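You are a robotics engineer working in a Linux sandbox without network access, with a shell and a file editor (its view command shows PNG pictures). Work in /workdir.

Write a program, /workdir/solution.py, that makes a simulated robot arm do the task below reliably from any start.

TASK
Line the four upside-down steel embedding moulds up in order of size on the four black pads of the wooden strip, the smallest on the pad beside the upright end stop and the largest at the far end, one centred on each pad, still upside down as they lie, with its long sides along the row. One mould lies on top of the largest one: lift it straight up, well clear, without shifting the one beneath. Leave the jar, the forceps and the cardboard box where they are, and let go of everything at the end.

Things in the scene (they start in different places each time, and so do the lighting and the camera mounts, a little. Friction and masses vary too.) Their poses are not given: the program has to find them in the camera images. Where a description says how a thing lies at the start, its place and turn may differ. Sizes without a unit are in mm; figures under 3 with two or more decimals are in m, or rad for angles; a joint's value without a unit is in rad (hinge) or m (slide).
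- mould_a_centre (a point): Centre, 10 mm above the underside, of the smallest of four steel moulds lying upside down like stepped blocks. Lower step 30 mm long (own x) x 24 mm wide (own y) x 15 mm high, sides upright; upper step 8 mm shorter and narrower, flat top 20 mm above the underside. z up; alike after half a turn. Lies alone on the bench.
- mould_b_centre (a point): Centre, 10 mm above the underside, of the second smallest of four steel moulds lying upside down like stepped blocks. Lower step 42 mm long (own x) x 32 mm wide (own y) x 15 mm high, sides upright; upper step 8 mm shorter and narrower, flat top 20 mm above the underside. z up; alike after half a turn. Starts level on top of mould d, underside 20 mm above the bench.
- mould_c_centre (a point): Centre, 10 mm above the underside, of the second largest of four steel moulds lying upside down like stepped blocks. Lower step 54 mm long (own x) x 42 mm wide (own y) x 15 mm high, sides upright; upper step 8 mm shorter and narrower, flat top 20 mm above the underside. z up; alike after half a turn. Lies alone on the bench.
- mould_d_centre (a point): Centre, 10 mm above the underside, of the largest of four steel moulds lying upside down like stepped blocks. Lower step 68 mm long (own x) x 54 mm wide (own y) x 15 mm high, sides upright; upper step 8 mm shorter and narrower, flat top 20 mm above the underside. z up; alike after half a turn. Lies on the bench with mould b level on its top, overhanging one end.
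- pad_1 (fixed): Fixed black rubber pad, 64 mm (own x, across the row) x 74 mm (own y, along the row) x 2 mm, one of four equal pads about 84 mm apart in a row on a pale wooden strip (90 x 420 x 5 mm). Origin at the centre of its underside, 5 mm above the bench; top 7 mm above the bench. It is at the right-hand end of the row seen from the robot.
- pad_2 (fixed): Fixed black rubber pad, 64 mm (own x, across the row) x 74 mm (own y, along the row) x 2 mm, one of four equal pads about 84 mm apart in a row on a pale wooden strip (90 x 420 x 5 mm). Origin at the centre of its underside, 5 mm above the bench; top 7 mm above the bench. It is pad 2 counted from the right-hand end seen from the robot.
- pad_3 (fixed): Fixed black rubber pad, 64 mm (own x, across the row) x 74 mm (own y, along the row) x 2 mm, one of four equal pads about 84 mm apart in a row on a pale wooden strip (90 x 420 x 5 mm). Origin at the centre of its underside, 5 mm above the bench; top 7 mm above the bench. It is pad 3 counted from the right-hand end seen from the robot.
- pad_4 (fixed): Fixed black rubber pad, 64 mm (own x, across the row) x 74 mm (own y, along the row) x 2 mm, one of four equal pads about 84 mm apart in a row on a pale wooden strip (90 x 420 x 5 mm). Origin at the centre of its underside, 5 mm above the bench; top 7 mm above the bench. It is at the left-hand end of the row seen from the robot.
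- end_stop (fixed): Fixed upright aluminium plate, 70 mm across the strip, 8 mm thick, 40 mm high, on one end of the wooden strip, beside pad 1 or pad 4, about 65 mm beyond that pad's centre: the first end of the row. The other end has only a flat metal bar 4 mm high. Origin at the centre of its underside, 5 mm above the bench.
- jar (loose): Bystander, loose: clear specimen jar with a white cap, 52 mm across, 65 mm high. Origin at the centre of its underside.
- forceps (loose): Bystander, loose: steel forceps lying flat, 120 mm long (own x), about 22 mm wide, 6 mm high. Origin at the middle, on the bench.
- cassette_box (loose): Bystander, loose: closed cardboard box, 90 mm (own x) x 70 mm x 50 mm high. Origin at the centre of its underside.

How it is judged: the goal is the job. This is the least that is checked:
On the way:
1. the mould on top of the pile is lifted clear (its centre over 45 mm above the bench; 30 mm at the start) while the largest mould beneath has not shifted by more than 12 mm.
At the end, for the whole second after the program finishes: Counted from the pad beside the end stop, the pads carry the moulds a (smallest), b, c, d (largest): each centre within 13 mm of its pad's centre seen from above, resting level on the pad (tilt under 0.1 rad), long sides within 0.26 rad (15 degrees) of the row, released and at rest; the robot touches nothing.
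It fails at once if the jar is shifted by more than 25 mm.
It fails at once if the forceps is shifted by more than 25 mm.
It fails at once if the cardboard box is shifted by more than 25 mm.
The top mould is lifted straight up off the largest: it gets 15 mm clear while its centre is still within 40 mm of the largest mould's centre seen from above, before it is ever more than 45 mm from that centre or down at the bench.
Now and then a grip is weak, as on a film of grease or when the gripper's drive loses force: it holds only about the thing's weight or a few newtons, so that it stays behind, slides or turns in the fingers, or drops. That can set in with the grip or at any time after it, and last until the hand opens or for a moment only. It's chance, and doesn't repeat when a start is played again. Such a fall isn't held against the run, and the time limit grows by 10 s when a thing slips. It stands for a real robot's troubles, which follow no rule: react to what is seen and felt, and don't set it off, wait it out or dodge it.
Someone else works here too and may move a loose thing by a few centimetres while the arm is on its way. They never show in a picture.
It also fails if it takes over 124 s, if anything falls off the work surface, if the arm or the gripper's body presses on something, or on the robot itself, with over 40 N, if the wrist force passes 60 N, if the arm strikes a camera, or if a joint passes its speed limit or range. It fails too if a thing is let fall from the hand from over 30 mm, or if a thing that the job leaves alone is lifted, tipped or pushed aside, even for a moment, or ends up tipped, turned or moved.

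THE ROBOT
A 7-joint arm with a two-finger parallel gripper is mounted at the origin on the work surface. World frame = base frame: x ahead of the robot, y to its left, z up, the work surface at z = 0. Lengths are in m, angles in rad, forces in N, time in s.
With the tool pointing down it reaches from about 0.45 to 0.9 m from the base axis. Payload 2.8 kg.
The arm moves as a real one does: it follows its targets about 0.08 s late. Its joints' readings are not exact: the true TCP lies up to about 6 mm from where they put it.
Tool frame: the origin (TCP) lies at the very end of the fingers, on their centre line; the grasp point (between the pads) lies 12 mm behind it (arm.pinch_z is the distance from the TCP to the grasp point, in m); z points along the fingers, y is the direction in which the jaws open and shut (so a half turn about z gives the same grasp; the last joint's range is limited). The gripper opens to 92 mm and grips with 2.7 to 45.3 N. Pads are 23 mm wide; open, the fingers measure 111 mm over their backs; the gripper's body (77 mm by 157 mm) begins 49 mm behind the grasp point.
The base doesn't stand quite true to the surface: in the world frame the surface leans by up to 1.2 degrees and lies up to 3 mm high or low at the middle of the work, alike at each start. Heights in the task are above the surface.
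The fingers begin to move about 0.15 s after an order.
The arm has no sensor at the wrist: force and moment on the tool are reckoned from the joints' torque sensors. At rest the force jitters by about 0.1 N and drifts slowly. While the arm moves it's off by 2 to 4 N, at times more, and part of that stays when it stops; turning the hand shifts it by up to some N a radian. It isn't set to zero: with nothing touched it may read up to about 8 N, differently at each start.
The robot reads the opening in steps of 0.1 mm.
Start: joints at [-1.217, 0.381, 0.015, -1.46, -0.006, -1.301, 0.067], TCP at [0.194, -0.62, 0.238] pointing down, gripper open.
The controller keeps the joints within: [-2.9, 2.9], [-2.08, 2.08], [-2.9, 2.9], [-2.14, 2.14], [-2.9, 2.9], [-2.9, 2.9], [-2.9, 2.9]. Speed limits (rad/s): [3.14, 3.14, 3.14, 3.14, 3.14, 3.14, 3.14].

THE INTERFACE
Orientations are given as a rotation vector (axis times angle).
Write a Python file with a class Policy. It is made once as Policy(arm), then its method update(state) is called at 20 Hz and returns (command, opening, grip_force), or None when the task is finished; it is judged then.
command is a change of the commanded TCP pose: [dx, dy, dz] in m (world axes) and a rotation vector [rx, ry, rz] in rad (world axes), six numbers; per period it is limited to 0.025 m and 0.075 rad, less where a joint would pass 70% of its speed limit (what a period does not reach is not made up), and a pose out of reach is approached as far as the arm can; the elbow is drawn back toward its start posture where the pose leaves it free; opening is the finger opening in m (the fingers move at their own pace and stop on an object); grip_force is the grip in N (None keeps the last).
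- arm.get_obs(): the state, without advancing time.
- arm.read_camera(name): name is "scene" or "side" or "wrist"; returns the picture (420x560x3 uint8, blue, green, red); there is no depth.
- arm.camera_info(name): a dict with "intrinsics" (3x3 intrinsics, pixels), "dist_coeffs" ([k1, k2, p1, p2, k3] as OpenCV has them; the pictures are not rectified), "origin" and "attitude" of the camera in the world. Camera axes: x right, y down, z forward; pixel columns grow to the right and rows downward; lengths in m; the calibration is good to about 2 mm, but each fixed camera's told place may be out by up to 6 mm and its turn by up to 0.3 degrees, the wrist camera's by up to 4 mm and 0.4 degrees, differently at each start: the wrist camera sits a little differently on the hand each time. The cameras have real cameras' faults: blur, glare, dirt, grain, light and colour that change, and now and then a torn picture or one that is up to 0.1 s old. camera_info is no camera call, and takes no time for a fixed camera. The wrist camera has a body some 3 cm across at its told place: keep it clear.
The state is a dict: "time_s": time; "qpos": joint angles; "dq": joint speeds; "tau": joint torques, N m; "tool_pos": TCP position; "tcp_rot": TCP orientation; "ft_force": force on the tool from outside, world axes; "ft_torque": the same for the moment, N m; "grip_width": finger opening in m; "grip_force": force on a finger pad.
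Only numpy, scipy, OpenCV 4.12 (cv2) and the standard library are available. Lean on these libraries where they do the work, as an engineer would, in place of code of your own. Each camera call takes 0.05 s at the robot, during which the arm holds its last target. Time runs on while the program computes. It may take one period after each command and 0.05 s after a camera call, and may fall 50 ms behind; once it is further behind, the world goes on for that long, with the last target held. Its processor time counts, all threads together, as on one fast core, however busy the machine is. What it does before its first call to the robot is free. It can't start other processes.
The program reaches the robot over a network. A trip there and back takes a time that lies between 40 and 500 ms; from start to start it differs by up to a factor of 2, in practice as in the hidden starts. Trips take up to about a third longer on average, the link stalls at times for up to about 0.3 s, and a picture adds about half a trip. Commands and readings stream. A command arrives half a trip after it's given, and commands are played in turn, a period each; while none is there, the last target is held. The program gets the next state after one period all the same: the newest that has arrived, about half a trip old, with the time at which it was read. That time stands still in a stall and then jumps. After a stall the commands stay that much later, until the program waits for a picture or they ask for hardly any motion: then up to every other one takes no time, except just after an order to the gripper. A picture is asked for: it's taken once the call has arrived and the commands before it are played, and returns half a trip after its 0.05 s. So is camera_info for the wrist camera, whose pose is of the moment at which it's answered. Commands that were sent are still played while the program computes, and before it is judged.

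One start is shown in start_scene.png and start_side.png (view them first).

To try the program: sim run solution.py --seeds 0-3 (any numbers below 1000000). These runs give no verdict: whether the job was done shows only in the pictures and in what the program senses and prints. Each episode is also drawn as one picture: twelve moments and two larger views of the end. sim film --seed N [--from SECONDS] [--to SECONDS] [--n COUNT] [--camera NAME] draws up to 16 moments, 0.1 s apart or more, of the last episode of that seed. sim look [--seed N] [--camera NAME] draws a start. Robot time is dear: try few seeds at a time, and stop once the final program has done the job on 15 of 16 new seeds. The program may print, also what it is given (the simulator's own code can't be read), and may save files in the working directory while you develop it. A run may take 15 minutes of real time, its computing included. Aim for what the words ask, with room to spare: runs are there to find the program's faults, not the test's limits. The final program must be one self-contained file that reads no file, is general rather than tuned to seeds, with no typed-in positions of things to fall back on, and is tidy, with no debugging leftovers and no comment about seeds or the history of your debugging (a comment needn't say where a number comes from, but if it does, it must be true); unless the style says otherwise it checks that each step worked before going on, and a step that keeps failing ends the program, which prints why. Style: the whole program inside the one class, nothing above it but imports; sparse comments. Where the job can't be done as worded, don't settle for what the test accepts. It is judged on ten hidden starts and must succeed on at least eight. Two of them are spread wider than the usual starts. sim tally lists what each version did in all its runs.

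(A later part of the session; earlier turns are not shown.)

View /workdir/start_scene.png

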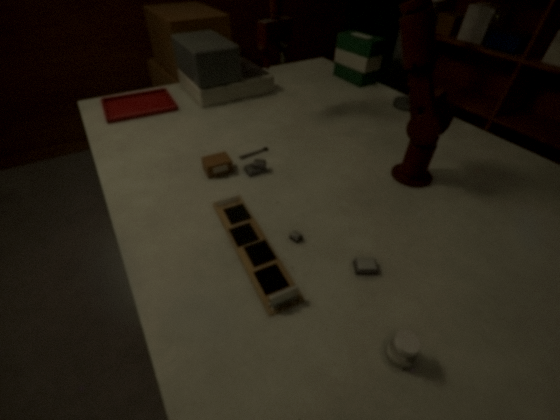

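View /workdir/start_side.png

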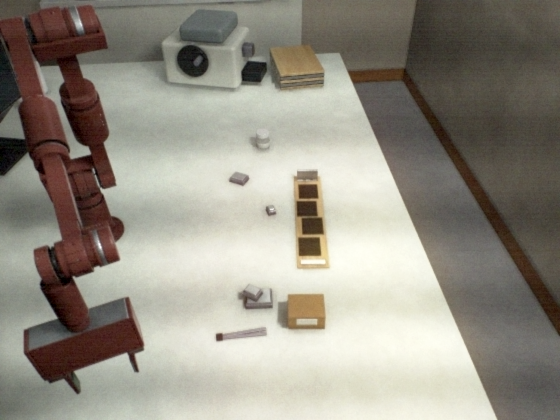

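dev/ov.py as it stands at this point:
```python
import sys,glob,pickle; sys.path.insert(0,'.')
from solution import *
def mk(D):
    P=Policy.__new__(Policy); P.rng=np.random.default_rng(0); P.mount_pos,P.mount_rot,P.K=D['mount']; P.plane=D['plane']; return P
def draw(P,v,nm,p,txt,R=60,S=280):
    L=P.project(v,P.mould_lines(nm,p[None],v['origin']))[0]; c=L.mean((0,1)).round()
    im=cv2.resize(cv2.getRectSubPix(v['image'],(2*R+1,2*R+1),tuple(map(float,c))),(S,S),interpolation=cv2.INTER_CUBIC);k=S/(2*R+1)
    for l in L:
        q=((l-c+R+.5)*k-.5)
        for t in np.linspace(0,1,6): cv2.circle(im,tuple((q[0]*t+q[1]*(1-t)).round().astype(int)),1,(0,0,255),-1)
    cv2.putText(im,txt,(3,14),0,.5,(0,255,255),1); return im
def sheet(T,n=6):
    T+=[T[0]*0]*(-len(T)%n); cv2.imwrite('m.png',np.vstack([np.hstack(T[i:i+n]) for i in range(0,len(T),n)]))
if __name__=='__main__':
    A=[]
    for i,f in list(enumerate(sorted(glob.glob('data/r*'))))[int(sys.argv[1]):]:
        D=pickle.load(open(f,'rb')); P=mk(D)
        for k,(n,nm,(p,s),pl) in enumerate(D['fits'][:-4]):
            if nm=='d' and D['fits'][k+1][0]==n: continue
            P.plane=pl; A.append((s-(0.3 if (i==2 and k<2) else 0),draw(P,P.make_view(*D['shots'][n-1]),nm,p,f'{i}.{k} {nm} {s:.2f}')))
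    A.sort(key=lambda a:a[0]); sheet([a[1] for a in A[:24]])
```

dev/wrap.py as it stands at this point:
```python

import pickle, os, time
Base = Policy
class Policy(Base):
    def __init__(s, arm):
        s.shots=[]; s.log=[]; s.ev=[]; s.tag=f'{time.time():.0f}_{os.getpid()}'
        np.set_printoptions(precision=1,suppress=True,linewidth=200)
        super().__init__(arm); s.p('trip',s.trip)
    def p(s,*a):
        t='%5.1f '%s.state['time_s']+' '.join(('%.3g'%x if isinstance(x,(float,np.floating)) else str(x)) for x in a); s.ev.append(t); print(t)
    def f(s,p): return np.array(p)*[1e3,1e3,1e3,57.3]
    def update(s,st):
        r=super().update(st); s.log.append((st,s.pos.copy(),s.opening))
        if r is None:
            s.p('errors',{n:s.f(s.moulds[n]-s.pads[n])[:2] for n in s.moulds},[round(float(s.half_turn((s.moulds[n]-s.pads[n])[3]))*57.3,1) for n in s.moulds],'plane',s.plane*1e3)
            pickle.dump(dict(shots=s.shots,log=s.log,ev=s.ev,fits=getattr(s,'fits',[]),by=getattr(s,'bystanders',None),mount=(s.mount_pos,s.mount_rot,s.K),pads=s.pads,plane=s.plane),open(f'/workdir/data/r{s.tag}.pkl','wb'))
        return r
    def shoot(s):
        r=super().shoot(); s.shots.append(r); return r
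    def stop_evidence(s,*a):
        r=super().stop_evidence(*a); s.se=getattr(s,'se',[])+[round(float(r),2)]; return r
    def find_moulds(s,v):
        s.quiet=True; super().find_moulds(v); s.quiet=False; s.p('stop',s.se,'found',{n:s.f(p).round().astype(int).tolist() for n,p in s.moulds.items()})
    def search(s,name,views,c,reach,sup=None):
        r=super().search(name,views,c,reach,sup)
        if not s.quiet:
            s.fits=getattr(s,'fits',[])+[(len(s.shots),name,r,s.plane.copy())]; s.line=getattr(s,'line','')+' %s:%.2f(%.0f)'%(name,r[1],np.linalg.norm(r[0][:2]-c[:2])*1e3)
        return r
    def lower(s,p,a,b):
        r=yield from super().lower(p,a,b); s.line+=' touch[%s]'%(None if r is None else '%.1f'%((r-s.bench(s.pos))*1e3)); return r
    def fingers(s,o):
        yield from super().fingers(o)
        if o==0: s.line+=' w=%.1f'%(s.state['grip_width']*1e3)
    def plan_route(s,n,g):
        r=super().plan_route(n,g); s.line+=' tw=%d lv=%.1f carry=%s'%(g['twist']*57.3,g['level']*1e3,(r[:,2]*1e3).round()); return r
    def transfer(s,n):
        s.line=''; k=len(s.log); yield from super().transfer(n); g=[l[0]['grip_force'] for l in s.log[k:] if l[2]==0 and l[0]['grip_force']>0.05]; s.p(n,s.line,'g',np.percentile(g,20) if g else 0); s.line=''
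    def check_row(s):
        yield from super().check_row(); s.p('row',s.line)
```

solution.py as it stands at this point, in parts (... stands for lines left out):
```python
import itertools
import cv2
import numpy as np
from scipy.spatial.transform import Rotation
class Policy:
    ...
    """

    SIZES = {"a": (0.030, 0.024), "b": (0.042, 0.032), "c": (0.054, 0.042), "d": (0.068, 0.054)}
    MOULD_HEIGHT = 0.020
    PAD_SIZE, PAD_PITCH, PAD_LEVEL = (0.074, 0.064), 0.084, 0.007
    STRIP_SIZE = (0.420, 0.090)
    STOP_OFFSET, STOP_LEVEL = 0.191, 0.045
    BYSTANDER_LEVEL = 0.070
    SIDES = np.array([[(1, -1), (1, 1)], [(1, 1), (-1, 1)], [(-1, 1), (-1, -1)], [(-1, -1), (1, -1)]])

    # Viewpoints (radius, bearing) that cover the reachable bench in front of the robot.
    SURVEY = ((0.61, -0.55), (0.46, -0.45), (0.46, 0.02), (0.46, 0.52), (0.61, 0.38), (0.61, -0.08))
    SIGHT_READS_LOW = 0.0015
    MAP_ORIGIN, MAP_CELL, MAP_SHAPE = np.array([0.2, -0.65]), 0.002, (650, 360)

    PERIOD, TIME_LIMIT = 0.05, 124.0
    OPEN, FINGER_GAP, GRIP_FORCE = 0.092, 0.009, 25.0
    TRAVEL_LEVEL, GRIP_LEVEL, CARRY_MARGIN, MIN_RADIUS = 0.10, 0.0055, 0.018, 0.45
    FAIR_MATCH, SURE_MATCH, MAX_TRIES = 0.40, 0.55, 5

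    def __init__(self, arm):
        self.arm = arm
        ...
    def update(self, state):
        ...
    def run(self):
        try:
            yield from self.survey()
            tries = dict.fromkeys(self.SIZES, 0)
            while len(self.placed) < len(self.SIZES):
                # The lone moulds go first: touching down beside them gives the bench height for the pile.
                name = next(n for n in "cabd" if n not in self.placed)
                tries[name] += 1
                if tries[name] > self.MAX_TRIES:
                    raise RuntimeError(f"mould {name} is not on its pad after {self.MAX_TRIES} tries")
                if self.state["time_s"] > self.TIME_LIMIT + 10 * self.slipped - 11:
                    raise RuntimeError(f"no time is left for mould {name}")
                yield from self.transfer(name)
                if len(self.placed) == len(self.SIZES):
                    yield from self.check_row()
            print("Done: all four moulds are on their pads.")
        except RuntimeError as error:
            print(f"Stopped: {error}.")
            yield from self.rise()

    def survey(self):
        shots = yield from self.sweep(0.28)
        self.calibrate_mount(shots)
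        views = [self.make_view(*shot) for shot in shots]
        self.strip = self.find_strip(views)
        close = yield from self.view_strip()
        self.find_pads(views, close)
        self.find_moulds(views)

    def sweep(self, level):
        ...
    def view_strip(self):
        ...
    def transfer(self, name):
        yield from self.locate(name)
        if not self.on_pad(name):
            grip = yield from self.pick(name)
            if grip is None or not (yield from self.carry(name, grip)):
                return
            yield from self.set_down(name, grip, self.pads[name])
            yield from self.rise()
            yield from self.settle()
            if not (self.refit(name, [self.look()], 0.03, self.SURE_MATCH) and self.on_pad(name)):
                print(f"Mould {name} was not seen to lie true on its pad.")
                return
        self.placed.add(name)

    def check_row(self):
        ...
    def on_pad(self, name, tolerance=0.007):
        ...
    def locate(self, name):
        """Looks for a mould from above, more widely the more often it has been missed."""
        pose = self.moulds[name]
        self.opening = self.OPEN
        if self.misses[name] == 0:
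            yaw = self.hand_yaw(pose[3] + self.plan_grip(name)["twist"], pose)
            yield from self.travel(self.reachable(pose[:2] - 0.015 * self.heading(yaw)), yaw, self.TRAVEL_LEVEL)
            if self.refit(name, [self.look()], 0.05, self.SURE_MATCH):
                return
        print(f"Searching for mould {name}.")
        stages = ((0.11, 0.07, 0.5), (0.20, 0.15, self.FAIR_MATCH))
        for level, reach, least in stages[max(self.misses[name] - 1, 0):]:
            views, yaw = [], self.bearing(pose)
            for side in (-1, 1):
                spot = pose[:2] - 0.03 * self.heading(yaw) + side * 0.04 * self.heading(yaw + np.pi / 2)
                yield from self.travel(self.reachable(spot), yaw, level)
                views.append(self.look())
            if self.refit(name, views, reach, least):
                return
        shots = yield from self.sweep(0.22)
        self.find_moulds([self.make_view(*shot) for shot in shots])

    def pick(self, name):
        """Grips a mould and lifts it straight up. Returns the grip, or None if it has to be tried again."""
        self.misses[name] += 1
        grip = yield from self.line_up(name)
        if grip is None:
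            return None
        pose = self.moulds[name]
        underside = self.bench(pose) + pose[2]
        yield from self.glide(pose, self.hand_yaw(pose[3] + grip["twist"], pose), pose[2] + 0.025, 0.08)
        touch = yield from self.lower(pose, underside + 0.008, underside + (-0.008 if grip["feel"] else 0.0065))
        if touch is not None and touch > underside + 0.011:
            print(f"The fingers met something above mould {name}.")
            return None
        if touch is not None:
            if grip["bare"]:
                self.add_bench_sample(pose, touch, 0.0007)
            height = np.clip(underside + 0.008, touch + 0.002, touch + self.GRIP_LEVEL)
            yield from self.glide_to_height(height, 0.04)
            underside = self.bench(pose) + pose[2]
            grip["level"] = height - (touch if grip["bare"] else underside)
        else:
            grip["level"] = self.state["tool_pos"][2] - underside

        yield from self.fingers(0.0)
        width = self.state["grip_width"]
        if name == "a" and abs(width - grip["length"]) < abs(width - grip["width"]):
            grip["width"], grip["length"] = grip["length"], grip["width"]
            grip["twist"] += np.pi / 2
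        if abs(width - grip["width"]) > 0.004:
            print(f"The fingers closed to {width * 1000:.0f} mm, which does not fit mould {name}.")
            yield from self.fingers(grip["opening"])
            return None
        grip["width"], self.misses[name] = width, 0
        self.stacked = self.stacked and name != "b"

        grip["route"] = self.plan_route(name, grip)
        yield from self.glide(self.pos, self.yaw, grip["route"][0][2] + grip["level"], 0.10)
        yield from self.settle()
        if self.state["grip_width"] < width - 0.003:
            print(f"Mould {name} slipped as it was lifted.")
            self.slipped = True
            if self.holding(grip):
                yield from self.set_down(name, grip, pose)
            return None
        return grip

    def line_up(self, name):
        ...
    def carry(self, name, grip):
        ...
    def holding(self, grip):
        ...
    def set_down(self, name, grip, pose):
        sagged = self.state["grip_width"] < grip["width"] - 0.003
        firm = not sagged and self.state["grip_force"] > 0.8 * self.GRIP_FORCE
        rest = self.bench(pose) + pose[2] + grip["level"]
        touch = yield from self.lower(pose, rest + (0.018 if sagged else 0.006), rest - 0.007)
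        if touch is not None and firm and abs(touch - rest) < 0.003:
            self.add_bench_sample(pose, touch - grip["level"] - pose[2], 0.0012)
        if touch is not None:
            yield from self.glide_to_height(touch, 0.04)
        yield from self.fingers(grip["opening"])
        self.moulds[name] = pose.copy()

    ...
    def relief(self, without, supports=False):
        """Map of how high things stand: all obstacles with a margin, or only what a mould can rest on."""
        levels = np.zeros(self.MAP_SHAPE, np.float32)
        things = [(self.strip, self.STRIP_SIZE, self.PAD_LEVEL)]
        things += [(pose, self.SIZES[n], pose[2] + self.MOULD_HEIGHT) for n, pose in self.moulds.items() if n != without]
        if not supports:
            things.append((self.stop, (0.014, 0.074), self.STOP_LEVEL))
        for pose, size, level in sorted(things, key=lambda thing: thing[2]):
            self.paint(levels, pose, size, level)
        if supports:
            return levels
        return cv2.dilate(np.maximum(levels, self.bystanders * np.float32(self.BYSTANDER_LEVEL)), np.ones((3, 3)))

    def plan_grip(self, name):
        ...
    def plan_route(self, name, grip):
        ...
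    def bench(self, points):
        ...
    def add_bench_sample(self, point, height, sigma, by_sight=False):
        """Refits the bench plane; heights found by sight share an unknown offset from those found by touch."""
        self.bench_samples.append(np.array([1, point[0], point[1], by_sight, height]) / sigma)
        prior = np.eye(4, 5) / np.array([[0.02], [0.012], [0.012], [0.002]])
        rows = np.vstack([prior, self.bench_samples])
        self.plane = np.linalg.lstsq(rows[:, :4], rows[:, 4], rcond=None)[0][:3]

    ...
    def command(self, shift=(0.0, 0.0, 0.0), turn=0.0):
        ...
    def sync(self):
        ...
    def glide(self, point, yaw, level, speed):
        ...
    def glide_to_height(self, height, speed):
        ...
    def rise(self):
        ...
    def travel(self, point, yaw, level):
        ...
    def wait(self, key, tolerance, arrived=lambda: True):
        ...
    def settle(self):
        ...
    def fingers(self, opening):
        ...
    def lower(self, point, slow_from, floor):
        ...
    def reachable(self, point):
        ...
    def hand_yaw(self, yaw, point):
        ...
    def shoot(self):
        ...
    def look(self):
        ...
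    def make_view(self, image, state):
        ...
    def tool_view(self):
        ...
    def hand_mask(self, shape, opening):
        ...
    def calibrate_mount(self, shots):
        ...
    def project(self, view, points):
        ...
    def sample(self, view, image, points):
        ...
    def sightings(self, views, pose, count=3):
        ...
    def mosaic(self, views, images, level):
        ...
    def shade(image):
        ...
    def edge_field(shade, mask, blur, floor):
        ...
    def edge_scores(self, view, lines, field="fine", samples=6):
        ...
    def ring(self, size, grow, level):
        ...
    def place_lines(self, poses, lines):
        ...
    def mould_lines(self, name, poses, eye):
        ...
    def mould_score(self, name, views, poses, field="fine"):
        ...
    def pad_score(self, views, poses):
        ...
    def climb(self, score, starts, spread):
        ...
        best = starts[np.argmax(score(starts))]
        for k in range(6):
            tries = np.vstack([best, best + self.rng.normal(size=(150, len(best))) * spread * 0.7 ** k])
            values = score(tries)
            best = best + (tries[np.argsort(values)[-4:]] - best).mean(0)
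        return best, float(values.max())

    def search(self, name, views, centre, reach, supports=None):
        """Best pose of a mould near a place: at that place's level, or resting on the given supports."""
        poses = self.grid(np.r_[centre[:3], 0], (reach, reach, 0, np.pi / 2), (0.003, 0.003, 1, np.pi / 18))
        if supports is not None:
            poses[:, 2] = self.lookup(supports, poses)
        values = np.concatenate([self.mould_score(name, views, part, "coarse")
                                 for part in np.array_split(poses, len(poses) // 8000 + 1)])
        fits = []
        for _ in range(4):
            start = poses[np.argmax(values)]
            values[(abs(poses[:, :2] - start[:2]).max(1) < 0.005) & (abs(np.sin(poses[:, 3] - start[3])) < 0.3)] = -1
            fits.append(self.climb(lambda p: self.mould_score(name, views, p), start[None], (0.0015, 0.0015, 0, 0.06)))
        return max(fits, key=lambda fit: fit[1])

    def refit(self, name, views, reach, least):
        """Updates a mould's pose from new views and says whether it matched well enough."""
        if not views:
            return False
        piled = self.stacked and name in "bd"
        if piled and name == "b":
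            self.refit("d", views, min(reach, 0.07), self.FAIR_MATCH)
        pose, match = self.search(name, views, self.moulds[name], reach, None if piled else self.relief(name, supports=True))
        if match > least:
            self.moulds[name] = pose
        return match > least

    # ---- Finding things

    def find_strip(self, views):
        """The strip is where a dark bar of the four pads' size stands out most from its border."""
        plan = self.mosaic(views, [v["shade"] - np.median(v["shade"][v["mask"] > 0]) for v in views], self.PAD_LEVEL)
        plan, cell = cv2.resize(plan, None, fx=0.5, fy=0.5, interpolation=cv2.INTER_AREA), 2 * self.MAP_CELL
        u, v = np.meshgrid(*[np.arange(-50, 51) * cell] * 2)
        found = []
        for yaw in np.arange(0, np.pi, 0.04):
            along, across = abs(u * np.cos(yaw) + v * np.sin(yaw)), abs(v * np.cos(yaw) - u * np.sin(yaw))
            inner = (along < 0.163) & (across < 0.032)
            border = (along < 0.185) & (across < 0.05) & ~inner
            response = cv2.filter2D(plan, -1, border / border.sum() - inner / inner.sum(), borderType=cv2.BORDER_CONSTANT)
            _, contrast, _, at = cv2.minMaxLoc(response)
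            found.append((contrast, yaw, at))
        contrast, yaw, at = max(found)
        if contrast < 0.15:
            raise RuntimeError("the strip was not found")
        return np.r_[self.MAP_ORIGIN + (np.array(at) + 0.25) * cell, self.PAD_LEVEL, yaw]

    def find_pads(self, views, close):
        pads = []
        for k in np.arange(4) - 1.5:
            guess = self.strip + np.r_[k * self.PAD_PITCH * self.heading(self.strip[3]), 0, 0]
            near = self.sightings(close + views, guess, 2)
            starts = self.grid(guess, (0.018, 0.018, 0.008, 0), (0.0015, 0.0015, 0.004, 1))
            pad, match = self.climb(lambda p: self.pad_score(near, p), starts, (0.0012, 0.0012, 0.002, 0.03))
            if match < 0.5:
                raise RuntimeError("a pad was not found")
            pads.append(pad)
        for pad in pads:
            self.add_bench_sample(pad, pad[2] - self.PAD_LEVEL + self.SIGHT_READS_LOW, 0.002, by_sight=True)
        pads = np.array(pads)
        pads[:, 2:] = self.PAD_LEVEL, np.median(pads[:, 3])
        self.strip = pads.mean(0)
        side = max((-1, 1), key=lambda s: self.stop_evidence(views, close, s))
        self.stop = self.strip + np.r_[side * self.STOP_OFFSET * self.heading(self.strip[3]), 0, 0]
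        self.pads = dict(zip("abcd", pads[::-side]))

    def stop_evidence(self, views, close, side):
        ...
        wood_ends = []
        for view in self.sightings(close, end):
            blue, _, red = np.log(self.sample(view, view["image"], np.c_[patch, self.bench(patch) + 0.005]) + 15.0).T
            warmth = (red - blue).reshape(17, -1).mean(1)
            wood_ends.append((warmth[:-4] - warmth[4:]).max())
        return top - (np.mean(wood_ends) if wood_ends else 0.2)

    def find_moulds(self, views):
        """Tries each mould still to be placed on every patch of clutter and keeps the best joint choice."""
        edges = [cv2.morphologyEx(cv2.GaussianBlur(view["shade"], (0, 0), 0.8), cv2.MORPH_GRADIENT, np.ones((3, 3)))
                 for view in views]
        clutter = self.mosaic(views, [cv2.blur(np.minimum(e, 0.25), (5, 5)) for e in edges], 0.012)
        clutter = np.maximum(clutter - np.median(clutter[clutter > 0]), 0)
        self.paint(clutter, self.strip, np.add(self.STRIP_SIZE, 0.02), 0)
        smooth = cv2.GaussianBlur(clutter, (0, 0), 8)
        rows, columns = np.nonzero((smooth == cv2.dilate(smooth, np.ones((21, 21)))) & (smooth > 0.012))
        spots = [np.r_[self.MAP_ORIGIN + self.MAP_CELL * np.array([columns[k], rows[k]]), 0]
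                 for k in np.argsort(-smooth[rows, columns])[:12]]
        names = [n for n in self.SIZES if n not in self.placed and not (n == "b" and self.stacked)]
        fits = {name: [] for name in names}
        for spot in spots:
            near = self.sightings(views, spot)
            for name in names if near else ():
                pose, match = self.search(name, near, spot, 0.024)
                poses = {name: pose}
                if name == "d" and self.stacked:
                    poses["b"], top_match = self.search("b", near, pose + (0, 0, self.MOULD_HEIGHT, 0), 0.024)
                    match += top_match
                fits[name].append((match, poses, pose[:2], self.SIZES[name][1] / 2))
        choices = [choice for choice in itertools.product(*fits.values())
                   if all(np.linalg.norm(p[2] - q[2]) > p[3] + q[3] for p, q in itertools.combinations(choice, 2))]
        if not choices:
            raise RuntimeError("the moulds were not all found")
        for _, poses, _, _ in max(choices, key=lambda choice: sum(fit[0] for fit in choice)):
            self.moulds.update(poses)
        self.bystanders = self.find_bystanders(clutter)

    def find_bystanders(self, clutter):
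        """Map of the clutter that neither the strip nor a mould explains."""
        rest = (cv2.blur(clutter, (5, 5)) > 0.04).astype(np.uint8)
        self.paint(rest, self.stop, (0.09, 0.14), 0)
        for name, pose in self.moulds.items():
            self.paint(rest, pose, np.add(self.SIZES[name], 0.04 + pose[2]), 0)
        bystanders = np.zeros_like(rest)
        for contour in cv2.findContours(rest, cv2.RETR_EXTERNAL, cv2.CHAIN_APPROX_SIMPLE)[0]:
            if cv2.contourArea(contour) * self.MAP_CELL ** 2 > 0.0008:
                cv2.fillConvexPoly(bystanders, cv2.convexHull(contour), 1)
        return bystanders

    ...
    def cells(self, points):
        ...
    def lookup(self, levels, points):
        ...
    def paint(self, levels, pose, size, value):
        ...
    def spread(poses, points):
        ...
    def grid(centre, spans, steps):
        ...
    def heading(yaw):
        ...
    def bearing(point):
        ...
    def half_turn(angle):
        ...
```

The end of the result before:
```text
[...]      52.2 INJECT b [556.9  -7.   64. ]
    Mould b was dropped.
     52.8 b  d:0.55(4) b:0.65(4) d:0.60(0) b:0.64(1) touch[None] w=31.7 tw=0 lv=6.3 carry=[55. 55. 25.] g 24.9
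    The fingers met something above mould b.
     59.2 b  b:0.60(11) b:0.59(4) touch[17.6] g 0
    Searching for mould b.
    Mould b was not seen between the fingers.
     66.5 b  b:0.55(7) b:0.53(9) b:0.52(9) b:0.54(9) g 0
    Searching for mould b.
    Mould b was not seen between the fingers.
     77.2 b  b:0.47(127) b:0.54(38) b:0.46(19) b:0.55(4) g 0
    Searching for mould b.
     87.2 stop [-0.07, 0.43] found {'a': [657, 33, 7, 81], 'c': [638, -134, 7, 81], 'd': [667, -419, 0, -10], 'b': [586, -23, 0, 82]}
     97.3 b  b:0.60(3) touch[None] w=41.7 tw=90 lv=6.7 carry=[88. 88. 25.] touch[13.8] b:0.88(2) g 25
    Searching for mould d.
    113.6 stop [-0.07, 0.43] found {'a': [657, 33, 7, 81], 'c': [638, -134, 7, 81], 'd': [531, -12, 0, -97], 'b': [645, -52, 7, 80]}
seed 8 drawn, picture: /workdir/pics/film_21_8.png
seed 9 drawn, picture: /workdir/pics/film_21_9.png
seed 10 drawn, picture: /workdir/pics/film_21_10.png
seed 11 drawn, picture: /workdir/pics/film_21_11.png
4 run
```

```bash
cd /workdir; sim film --seed 11 --from 51.5 --to 100 --n 16 --camera wrist; sim film --seed 11 --from 15 --to 27 --n 8 --camera wrist; ls -t pics | head -3; ls data/r* | wc -l
```

View /workdir/pics/film_21_11.png

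```text
picture: /workdir/pics/part_1_11.png
picture: /workdir/pics/part_2_11.png
part_2_11.png
part_1_11.png
film_21_11.png
11
```

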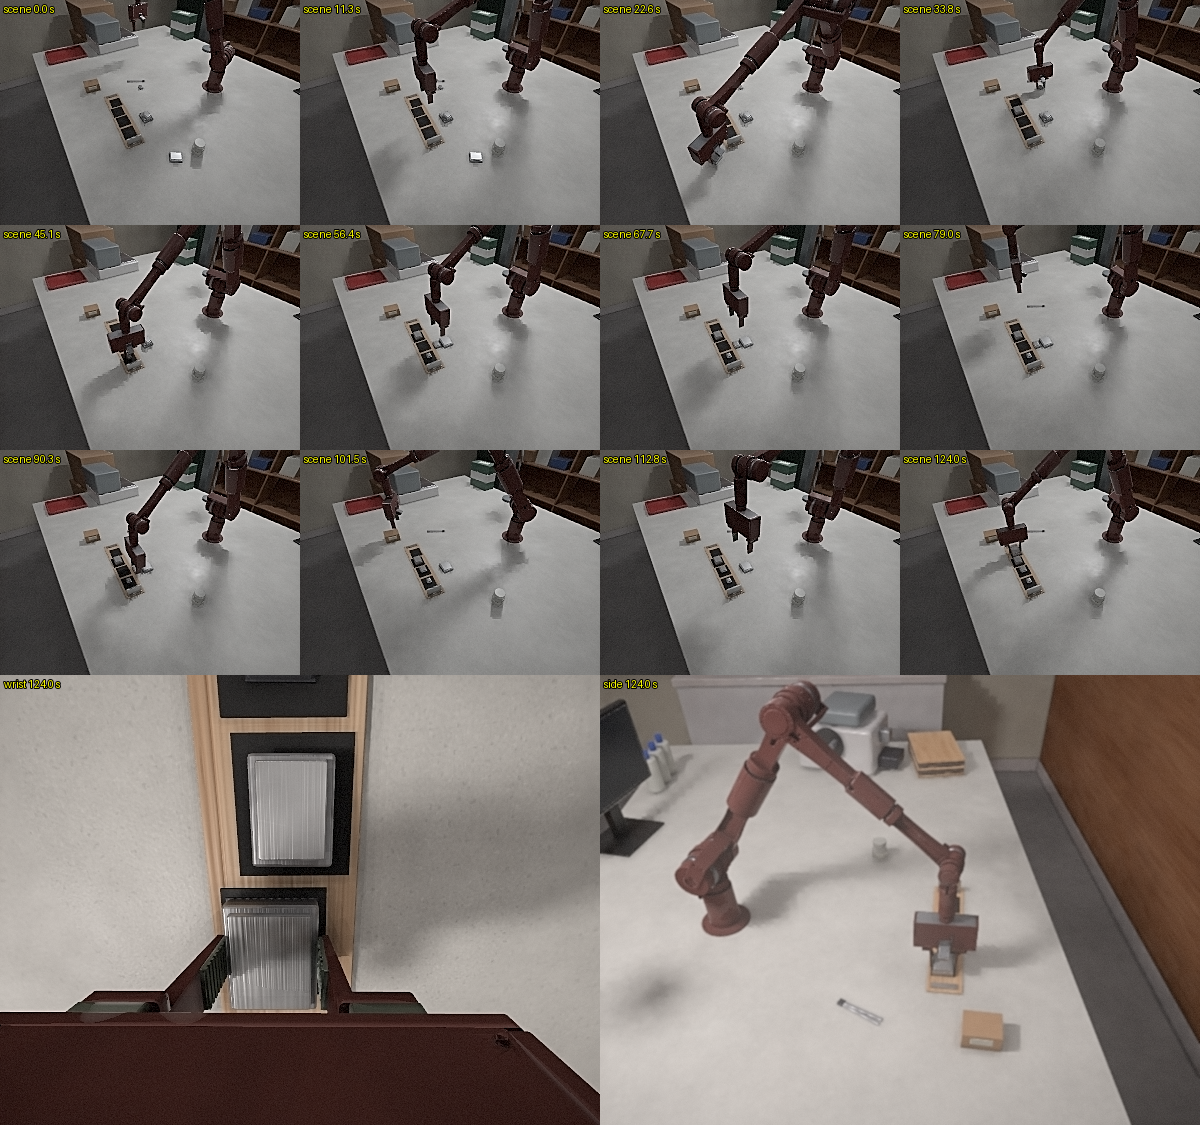

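View /workdir/pics/part_1_11.png

View /workdir/pics/part_2_11.png

```bash
cd /workdir; python3 dev/ov.py 8
```

View /workdir/m.png

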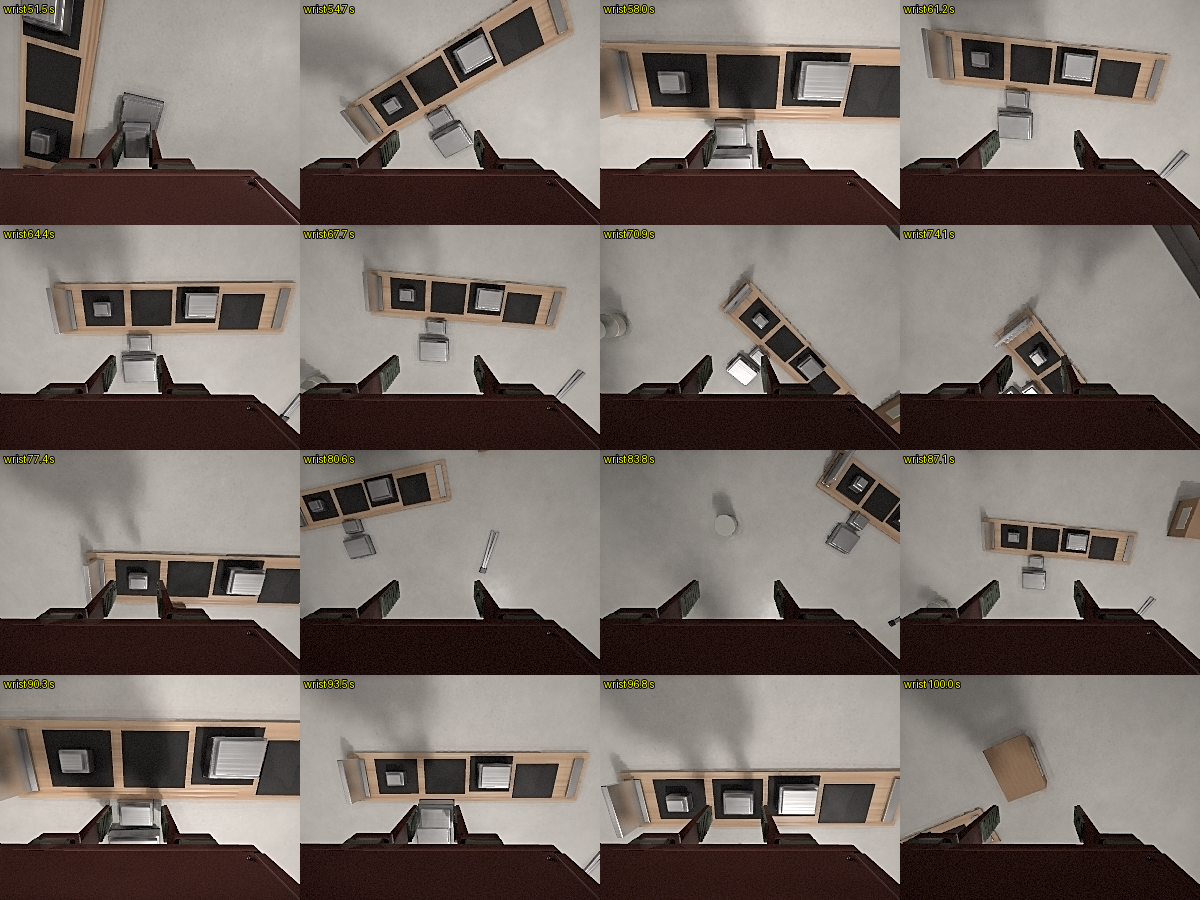

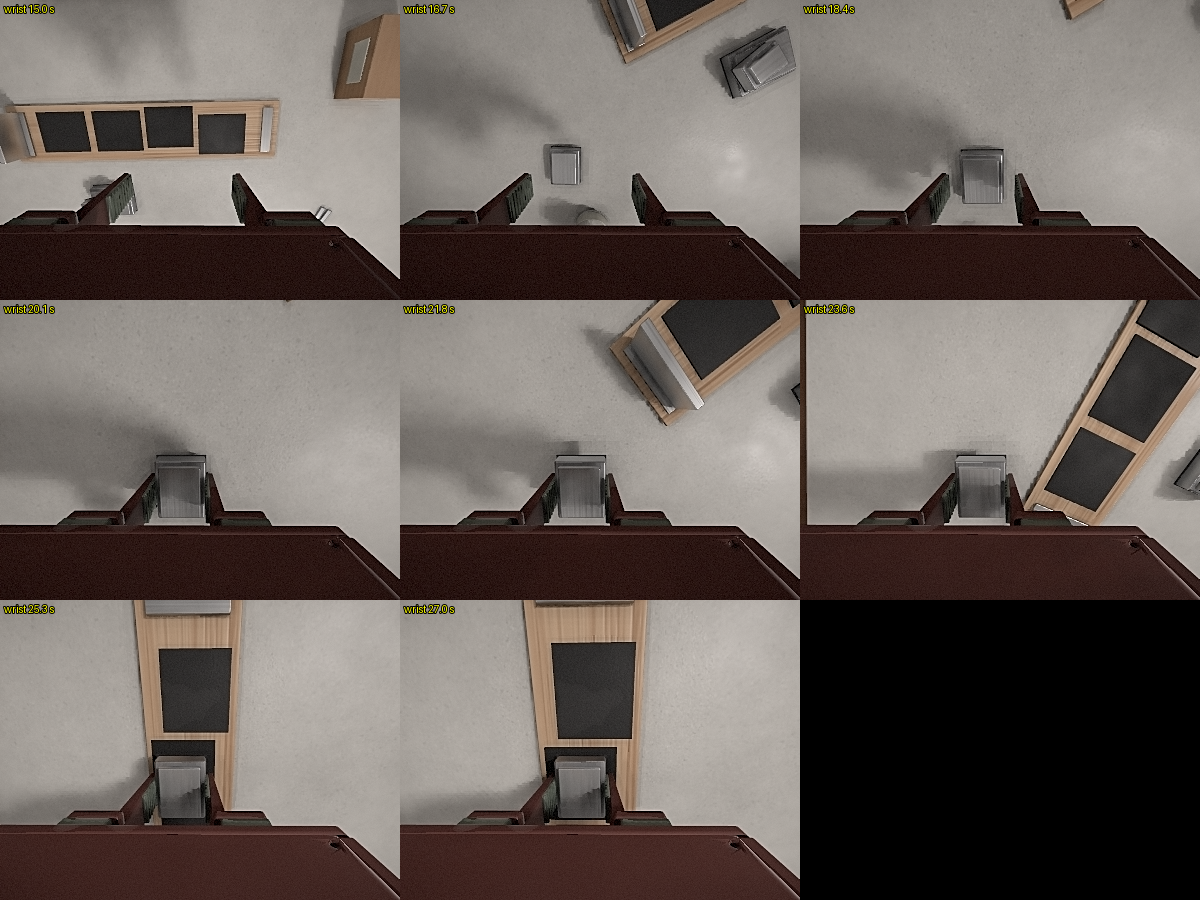

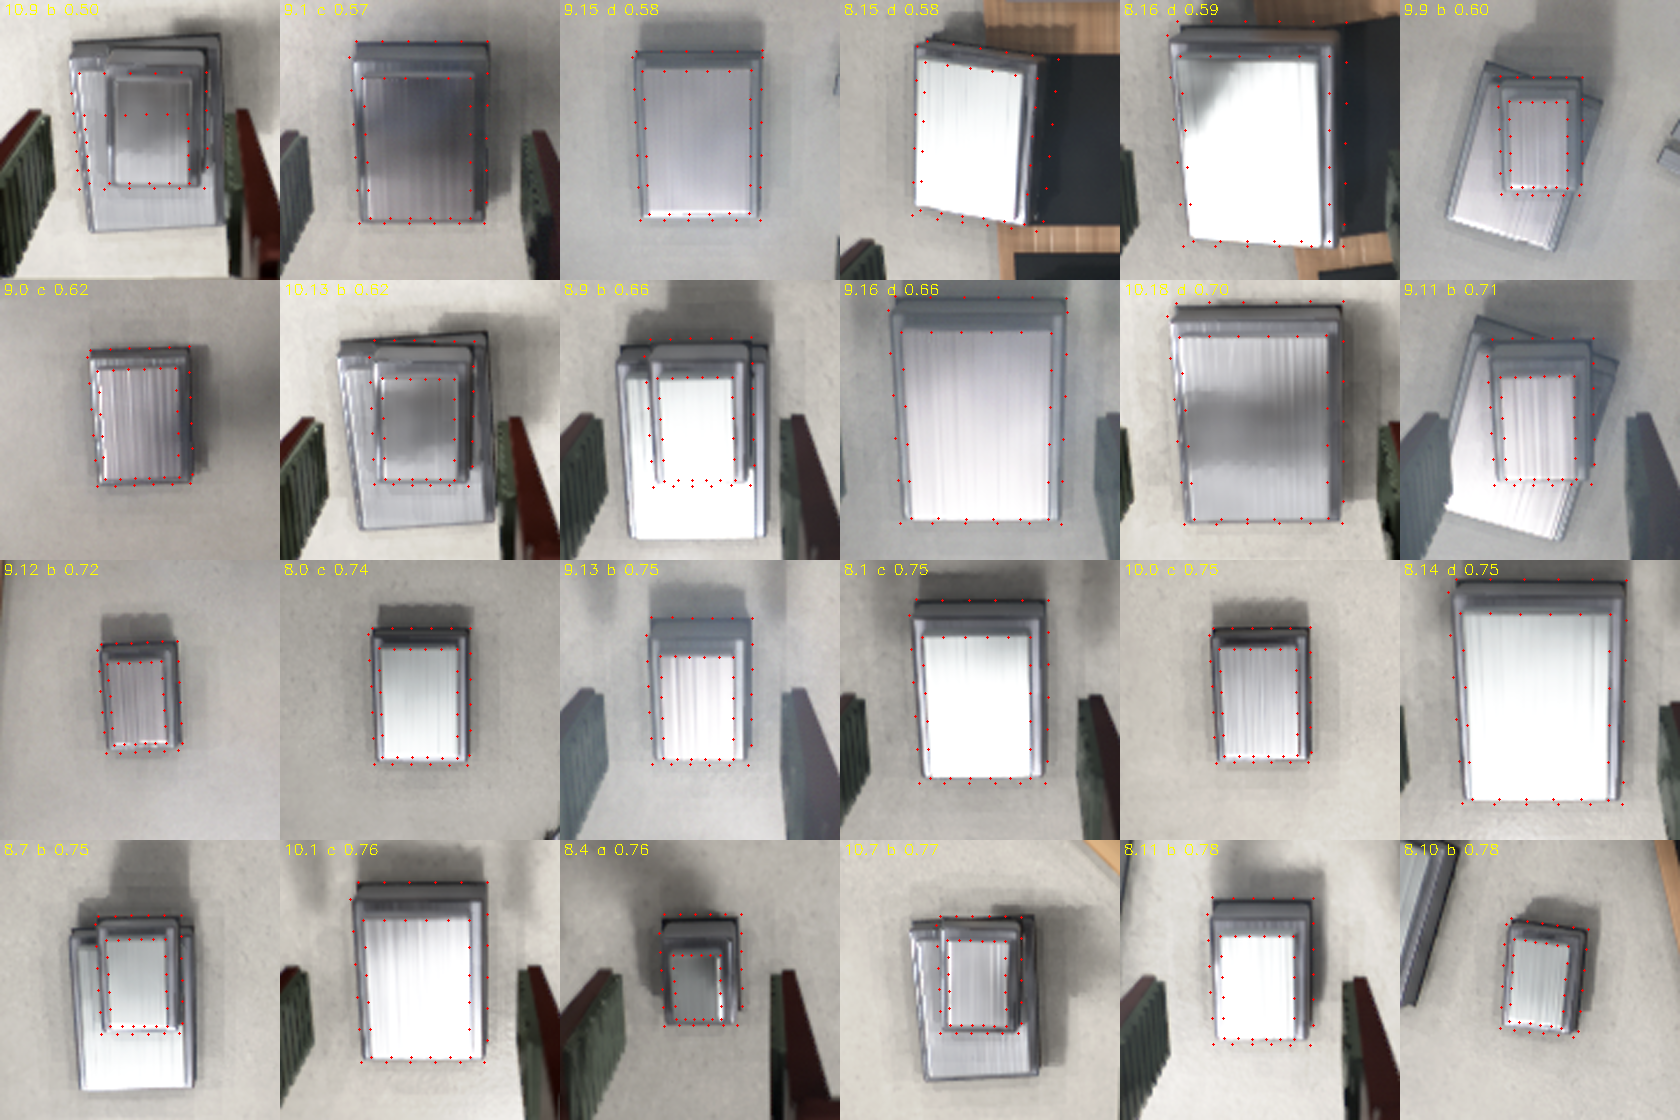

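```bash
cd /workdir; python3 - <<'E'
s=open('/workdir/solution.py').read()
def rep(a,b):
    global s
    assert s.count(a)==1,a
    s=s.replace(a,b)
def between(a,b,new):
    global s
    i=s.index(a); s=s[:i]+new+s[s.index(b,i):]
between('''                if self.state["time_s"] > self.TIME_LIMIT''','''            print("Done''','''                yield from self.transfer(name)
                if len(self.placed) == len(self.SIZES) and self.time_left() > 6:
                    yield from self.check_row()
''')
rep('''    def survey(self):''','''    def time_left(self):
        return self.TIME_LIMIT + self.SLIP_ALLOWANCE * self.slipped - self.state["time_s"]

    def need_time(self, seconds, name):
        if self.time_left() < seconds:
            raise RuntimeError(f"no time is left for mould {name}")

    def survey(self):''')
rep("PERIOD, TIME_LIMIT = 0.05, 124.0","PERIOD, TIME_LIMIT, SLIP_ALLOWANCE = 0.05, 124.0, 10.0")
rep('''        self.find_moulds(views)

''','''        yield from self.feel_pad(min(self.pads.values(), key=lambda pad: np.linalg.norm(pad[:2] - self.pos[:2])))
        clutter = self.find_moulds(views, "acd")
        self.bystanders = self.find_bystanders(clutter)

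    def feel_pad(self, pad):
        """Touches an empty pad with the fingertips, to tie the heights seen to the heights felt."""
        self.opening = 0.03
        yield from self.glide(pad, self.yaw, self.TRAVEL_LEVEL - 0.03, 0.3)
        yield from self.glide(pad, self.yaw, 0.03, 0.2)
        top = self.bench(pad) + self.PAD_LEVEL
        touch = yield from self.lower(pad, top + 0.009, top - 0.012)
        if touch is None:
            raise RuntimeError("the pad was not felt where it was seen")
        self.add_bench_sample(pad, touch - self.PAD_LEVEL, 0.0008)
        yield from self.rise()

''')
rep('''        yield from self.locate(name)
        if not self.on_pad(name):
''','''        self.need_time(3, name)
        yield from self.locate(name)
        if not self.on_pad(name):
            self.need_time(9, name)
''')
rep('''            views, yaw = [], self.bearing(pose)
''','''            self.need_time(6, name)
            views, yaw = [], self.bearing(pose)
''')
rep('''        shots = yield from self.sweep(0.22)
        self.find_moulds([self.make_view(*shot) for shot in shots])
''','''        self.need_time(20, name)
        shots = yield from self.sweep(0.22)
        wanted = "d" if self.stacked and name == "b" else name
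        self.find_moulds([self.make_view(*shot) for shot in shots], wanted)
''')
between('''        if touch is not None:
            if grip["bare"]''','''        yield from self.fingers(0.0)''','''        grip["gauged"] = touch is not None and grip["bare"]
        if grip["gauged"]:
            self.add_bench_sample(pose, touch, 0.0008)
            underside = touch
        height = self.state["tool_pos"][2]
        if touch is not None:
            height = np.clip(underside + 0.007, touch + 0.002, touch + self.GRIP_LEVEL)
            yield from self.glide_to_height(height, 0.04)
        grip["level"] = height - underside

''')
rep('firm = not sagged and self.state','firm = grip["gauged"] and not sagged and self.state')
rep("np.maximum(levels, self.bystanders * np.float32(self.BYSTANDER_LEVEL))","np.maximum(levels, self.bystanders)")
rep("    BYSTANDER_LEVEL = 0.070\n","    FORCEPS_LEVEL, BYSTANDER_LEVEL = 0.008, 0.070\n")
rep("    SIGHT_READS_LOW = 0.0015\n","")
rep(" + self.SIGHT_READS_LOW","")
rep("[0.012], [0.012], [0.002]])","[0.012], [0.012], [0.005]])")
rep('''        bystanders = np.zeros_like(rest)
''','''        bystanders = np.zeros(self.MAP_SHAPE, np.float32)
''')
rep('''                cv2.fillConvexPoly(bystanders, cv2.convexHull(contour), 1)
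''','''                width, length = np.sort(cv2.minAreaRect(contour)[1]) * self.MAP_CELL
                level = self.FORCEPS_LEVEL if width < 0.042 and length > 0.115 else self.BYSTANDER_LEVEL
                cv2.fillConvexPoly(bystanders, cv2.convexHull(contour), level)
''')
rep('"""Map of the clutter that neither the strip nor a mould explains."""','"""Map of the levels of the clutter that neither the strip nor a mould explains."""')
rep('''    def find_moulds(self, views):
        """Tries each mould still to be placed on every patch of clutter and keeps the best joint choice."""
''','''    def find_moulds(self, views, names):
        """Tries the named moulds on every patch of clutter and keeps the best joint choice. Returns the clutter map."""
        views = [self.hide_moulds(view, set(self.moulds) - set(names) - set("b" * self.stacked)) for view in views]
''')
rep('''        names = [n for n in self.SIZES if n not in self.placed and not (n == "b" and self.stacked)]
''','')
rep("        self.bystanders = self.find_bystanders(clutter)\n\n    def find_by","        return clutter\n\n    def find_by")
between('    def search','    # ---- Finding things','''    def search(self, name, views, centre, reach, supports=None):
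        """Best pose of a mould near a place, and its match: at that place's level, or resting on the supports.

        If the place is a whole pose, a near tie is decided in its favour.
        """
        def favour(poses):
            if len(centre) < 4:
                return 0
            change = poses - centre
            return 0.1 * np.exp(-(change[..., :2] ** 2).sum(-1) / 0.005 ** 2 - (np.sin(change[..., 3]) / 0.3) ** 2)

        poses = self.grid(np.r_[centre[:3], 0], (reach, reach, 0, np.pi / 2), (0.003, 0.003, 1, np.pi / 18))
        if supports is not None:
            poses[:, 2] = self.lookup(supports, poses)
        values = favour(poses) + np.concatenate([self.mould_score(name, views, part, "coarse")
                                                 for part in np.array_split(poses, len(poses) // 8000 + 1)])
        fits = []
        for _ in range(5):
            start = poses[np.argmax(values)]
            values[(abs(poses[:, :2] - start[:2]).max(1) < 0.005) & (abs(np.sin(poses[:, 3] - start[3])) < 0.3)] = -1
            fits.append(self.climb(lambda p: self.mould_score(name, views, p), start[None], (0.0015, 0.0015, 0, 0.06)))
        return max(fits, key=lambda fit: fit[1] + favour(fit[0]))

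    def hide_moulds(self, view, names):
        """The view without the rims of the named moulds, so that they are not taken for another's."""
        keep = np.ones_like(view["mask"])
        for name in names:
            pose, size = self.moulds[name][None], self.SIZES[name]
            rings = np.r_[self.ring(size, 0.003, 0), self.ring(size, 0.003, 0.015), self.ring(size, -0.008, self.MOULD_HEIGHT)]
            pixels = self.project(view, self.place_lines(pose, rings)[0, :, 0]).round().astype(np.int32)
            cv2.fillConvexPoly(keep, cv2.convexHull(pixels[:8]), 0)
            cv2.fillConvexPoly(keep, pixels[8:], 1)
        return dict(view, coarse=view["coarse"] * keep[..., None], fine=view["fine"] * keep[..., None])

    def refit(self, name, views, reach, least):
        """Updates a mould's pose from new views and says whether it matched well enough."""
        if not views:
            return False
        piled = self.stacked and name in "bd"
        if piled and name == "b":
            self.refit("d", views, min(reach, 0.07), self.FAIR_MATCH)
        views = [self.hide_moulds(view, set(self.SIZES) - set("bd" if piled else name)) for view in views]
        supports = None if piled else self.relief(name, supports=True)
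        pose, match = self.search(name, views, self.moulds[name], reach, supports)
        if match > least:
            self.moulds[name] = pose
        return match > least

''')
rep('''self.search("b", near, pose + (0, 0, self.MOULD_HEIGHT, 0), 0.024)''','''self.search("b", near, np.r_[pose[:2], self.MOULD_HEIGHT], 0.024)''')
open('/workdir/solution.py','w').write(s)
w=open('dev/wrap.py').read()
w=w.replace("def find_moulds(s,v):","def find_moulds(s,v,n):").replace("super().find_moulds(v);","r=super().find_moulds(v,n);").replace("in s.moulds.items()})\n","in s.moulds.items()},s.line); return r\n")
w=w.replace("s.shots=[];","s.line=''; s.shots=[];")
w=w.replace("            pickle.dump(","            s.save()\n        return r\n    def save(s):\n            pickle.dump(").replace("'wb'))\n        return r","'wb'))")
w=w.replace("        if r is None:","        if st['time_s']>120 and not hasattr(s,'sv'): s.sv=1; s.save()\n        if r is None:")
w+='''    def calibrate_mount(s,sh):
        m=s.mount_pos; super().calibrate_mount(sh); s.line+=' cal %s'%((s.mount_pos-m)*1e3)
'''
w=w.replace("; s.p('trip',s.trip)","")
open('dev/wrap.py','w').write(w)
E
cat solution.py dev/wrap.py dev/drop.py > dev/dropped.py; sim run dev/dropped.py --seeds 11-14 | sed 's/array//g'
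```

```text
seed 11: ran (91.56 s, 3.73 s of it while the program computed)
  peaks (forces smoothed over 0.04 s; joint_speed as a share of its limit): {'wrist_N': 16.68, 'joint_speed': 0.4}
  printed:
     16.4 stop [-0.06, 0.42] found {'a': [407, -262, 0, 79], 'c': [559, 269, 0, -37], 'd': [531, -13, 0, 81], 'b': [532, 2, 20, -84]}  cal [ 3.3 -0.6 -2.5] touch[8.9]
     28.1 INJECT c [ 656.7 -102.8   31.9]
    Mould c was dropped.
     29.1 c  c:0.66(3) c:0.46(4) touch[7.3] w=41.9 tw=0 lv=5.5 carry=[25. 25. 25.] g 25
     38.7 c  c:0.82(21) c:0.75(0) touch[6.9] w=41.7 tw=0 lv=5.4 carry=[25. 25. 25.] touch[11.3] c:0.93(1) g 25
     51.2 a  a:0.85(3) a:0.68(1) touch[-0.9] w=23.8 tw=0 lv=5.5 carry=[25. 25. 25.] touch[11.6] a:0.83(1) g 24.9
     57.4 INJECT b [594.3 -24.6  62.9]
    Mould b was dropped.
     58.4 b  d:0.55(4) b:0.65(3) d:0.60(2) b:0.68(1) touch[None] w=31.7 tw=0 lv=8.3 carry=[55. 55. 25.] g 25
    Searching for mould b.
    Mould b was not seen to lie true on its pad.
     72.6 b  b:0.45(40) b:0.61(72) b:0.46(1) touch[-0.0] w=42.3 tw=90 lv=5.5 carry=[25. 25. 25.] touch[10.9] b:0.53(3) g 24.8
     74.8 b  b:0.58(1) g 0
     86.3 d  d:0.69(1) d:0.64(1) touch[0.0] w=53.7 tw=0 lv=5.5 carry=[25. 25. 25.] touch[7.5] d:0.84(2) g 19.4
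     89.8 row  a:0.82(2) b:0.47(1) c:0.87(2) d:0.60(2)
    Done: all four moulds are on their pads.
     89.8 errors {'a': ([-0.8, -2.2]), 'c': ([-1.2, -1.2]), 'd': ([-0.9, -3.5]), 'b': ([-1.2,  0.6])} [-0.7, -0.5, 0.0, 1.8] plane [ 7.  -8.1  8.6]
seed 12: ran (92.74 s, 3.49 s of it while the program computed)
  peaks (forces smoothed over 0.04 s; joint_speed as a share of its limit): {'wrist_N': 23.95, 'joint_speed': 0.39}
  printed:
     17.0 stop [0.08, 0.61] found {'a': [544, -168, 0, 14], 'c': [347, 272, 0, 42], 'd': [537, 88, 0, -90], 'b': [540, 73, 20, -74]}  cal [-1.1  1.   1.6] touch[5.5]
    Mould c was not seen between the fingers.
     28.8 c  c:0.65(1) c:0.51(9) c:0.67(8) c:0.47(8) g 0
    Searching for mould c.
     43.7 c  c:0.51(10) c:0.43(1) touch[3.9] w=41.7 tw=0 lv=5.5 carry=[25. 25. 25.] touch[6.8] c:0.96(2) g 11.3
     52.3 INJECT a [595.5  18.5  33.2]
    Mould a was dropped.
     52.9 a  a:0.81(2) a:0.54(2) touch[-1.3] w=23.8 tw=0 lv=5.5 carry=[25. 25. 25.] g 24.9
     66.1 a  a:0.80(43) a:0.63(1) touch[-0.1] w=29.8 tw=90 lv=5.4 carry=[25. 25. 25.] touch[12.2] a:0.94(1) g 24.9
     73.5 INJECT b [640.5  48.7  44.1]
    Mould b was dropped.
     74.6 b  d:0.64(1) b:0.88(1) d:0.62(1) b:0.77(0) touch[None] w=31.7 tw=0 lv=7.5 carry=[55. 55. 25.] g 25
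     75.8 b  b:0.97(4) g 0
     87.3 d  d:0.86(1) d:0.70(1) touch[-0.1] w=53.9 tw=0 lv=5.5 carry=[25. 25. 25.] touch[11.6] d:0.95(1) g 25
     91.0 row  a:0.81(1) b:0.92(0) c:0.96(1) d:0.84(1)
    Done: all four moulds are on their pads.
     91.0 errors {'a': ([-0.2, -2.7]), 'c': ([0.7, 0. ]), 'd': ([-1.3,  0.6]), 'b': ([3.4, 3.9])} [0.6, -0.4, -1.2, 2.8] plane [ 6.2 -6.5  8.7]
seed 13: ran (99.01 s, 5.17 s of it while the program computed)
  peaks (forces smoothed over 0.04 s; joint_speed as a share of its limit): {'wrist_N': 30.42, 'joint_speed': 0.53}; upsets: ['mould_a was moved 32 mm at 12.7 s']
  printed:
     16.8 stop [0.6, 0.23] found {'a': [483, 132, 0, 4], 'c': [439, -154, 0, -34], 'd': [532, -84, 0, -60], 'b': [541, -100, 20, -52]}  cal [-0.  -1.4  0.5] touch[9.1]
     31.5 c  c:0.75(3) c:0.62(2) touch[-1.6] w=41.7 tw=0 lv=5.5 carry=[25. 25. 25.] touch[12.1] c:0.89(1) g 25
     40.0 INJECT a [602.9 -38.7  32.6]
    Mould a was dropped.
     41.5 a  a:0.72(31) a:0.60(1) touch[2.7] w=23.8 tw=0 lv=5.5 carry=[25. 25. 25.] g 25
    Searching for mould a.
    The fingers closed to 20 mm, which does not fit mould a.
     59.8 a  a:0.40(42) a:0.49(73) a:0.47(71) a:0.42(29) a:0.50(25) a:0.42(1) touch[4.6] w=19.9 g 0.83
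    Searching for mould a.
    The fingers met something above mould a.
     72.1 a  a:0.37(2) a:0.47(24) a:0.42(5) touch[23.2] g 0
    Searching for mould a.
    Mould a was not seen between the fingers.
     81.3 a  a:0.46(5) a:0.48(25) a:0.40(21) g 0
    Searching for mould a.
     91.6 stop [0.6, 0.23] found {'a': [542, -96, 0, -51], 'c': [658, 43, 7, -96], 'd': [532, -84, 0, -60], 'b': [541, -100, 20, -52]} 
    Mould a was not seen between the fingers.
     97.1 a  a:0.45(16) a:0.39(29) g 0
    Stopped: mould a is not on its pad after 5 tries.
     97.7 errors {'a': ([-96. ,   9.2]), 'c': ([-0.6, -1. ]), 'd': ([-139.6, -210. ]), 'b': ([-124.7,  -63.6])} [-48.3, -1.1, 34.9, 42.6] plane [ 4.5 -3.8  5.8]
seed 14: ran (84.51 s, 3.44 s of it while the program computed)
  peaks (forces smoothed over 0.04 s; joint_speed as a share of its limit): {'wrist_N': 18.18, 'joint_speed': 0.57}
  printed:
     16.0 stop [0.61, 0.01] found {'a': [484, 268, 0, 30], 'c': [573, -104, 0, 64], 'd': [483, -242, 0, -17], 'b': [469, -242, 20, -31]}  cal [ 1.7 -0.3 -0.5] touch[6.3]
     25.9 INJECT c [660.5 100.4  33.5]
    Mould c was dropped.
     26.5 c  c:0.86(2) c:0.77(1) touch[-0.7] w=41.7 tw=0 lv=5.5 carry=[25. 25. 25.] g 25
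     36.1 c  c:0.77(25) c:0.71(1) touch[6.7] w=41.9 tw=0 lv=5.2 carry=[25. 25. 25.] touch[7.2] c:0.90(2) g 11.3
     48.2 a  a:0.80(2) a:0.74(0) touch[2.4] w=23.8 tw=0 lv=5.5 carry=[25. 25. 25.] touch[11.6] a:0.89(1) g 24.9
     55.7 INJECT b [ 512.3 -134.1   64. ]
    Mould b was dropped.
     56.2 b  d:0.62(2) b:0.66(2) d:0.63(1) b:0.72(1) touch[None] w=31.7 tw=0 lv=6.9 carry=[55. 55. 25.] g 25
     66.6 b  b:0.84(22) b:0.88(0) touch[-0.3] w=31.9 tw=0 lv=5.5 carry=[25. 25. 25.] touch[11.9] b:0.90(1) g 24.9
     79.1 d  d:0.85(1) d:0.81(1) touch[None] w=53.7 tw=0 lv=6.4 carry=[25. 25. 25.] touch[13.8] d:0.91(2) g 25
     82.8 row  a:0.83(1) b:0.86(1) c:0.89(1) d:0.67(1)
    Done: all four moulds are on their pads.
     82.8 errors {'a': ([-1.2, -0.3]), 'c': ([ 1.1, -0.9]), 'd': ([ 0.8, -2.4]), 'b': ([ 0.4, -0.5])} [-1.7, -0.3, 0.1, -0.9] plane [ 6.2 -6.3  9.2]
seed 11 drawn, picture: /workdir/pics/film_25_11.png
seed 12 drawn, picture: /workdir/pics/film_25_12.png
seed 13 drawn, picture: /workdir/pics/film_25_13.png
seed 14 drawn, picture: /workdir/pics/film_25_14.png
4 run
```

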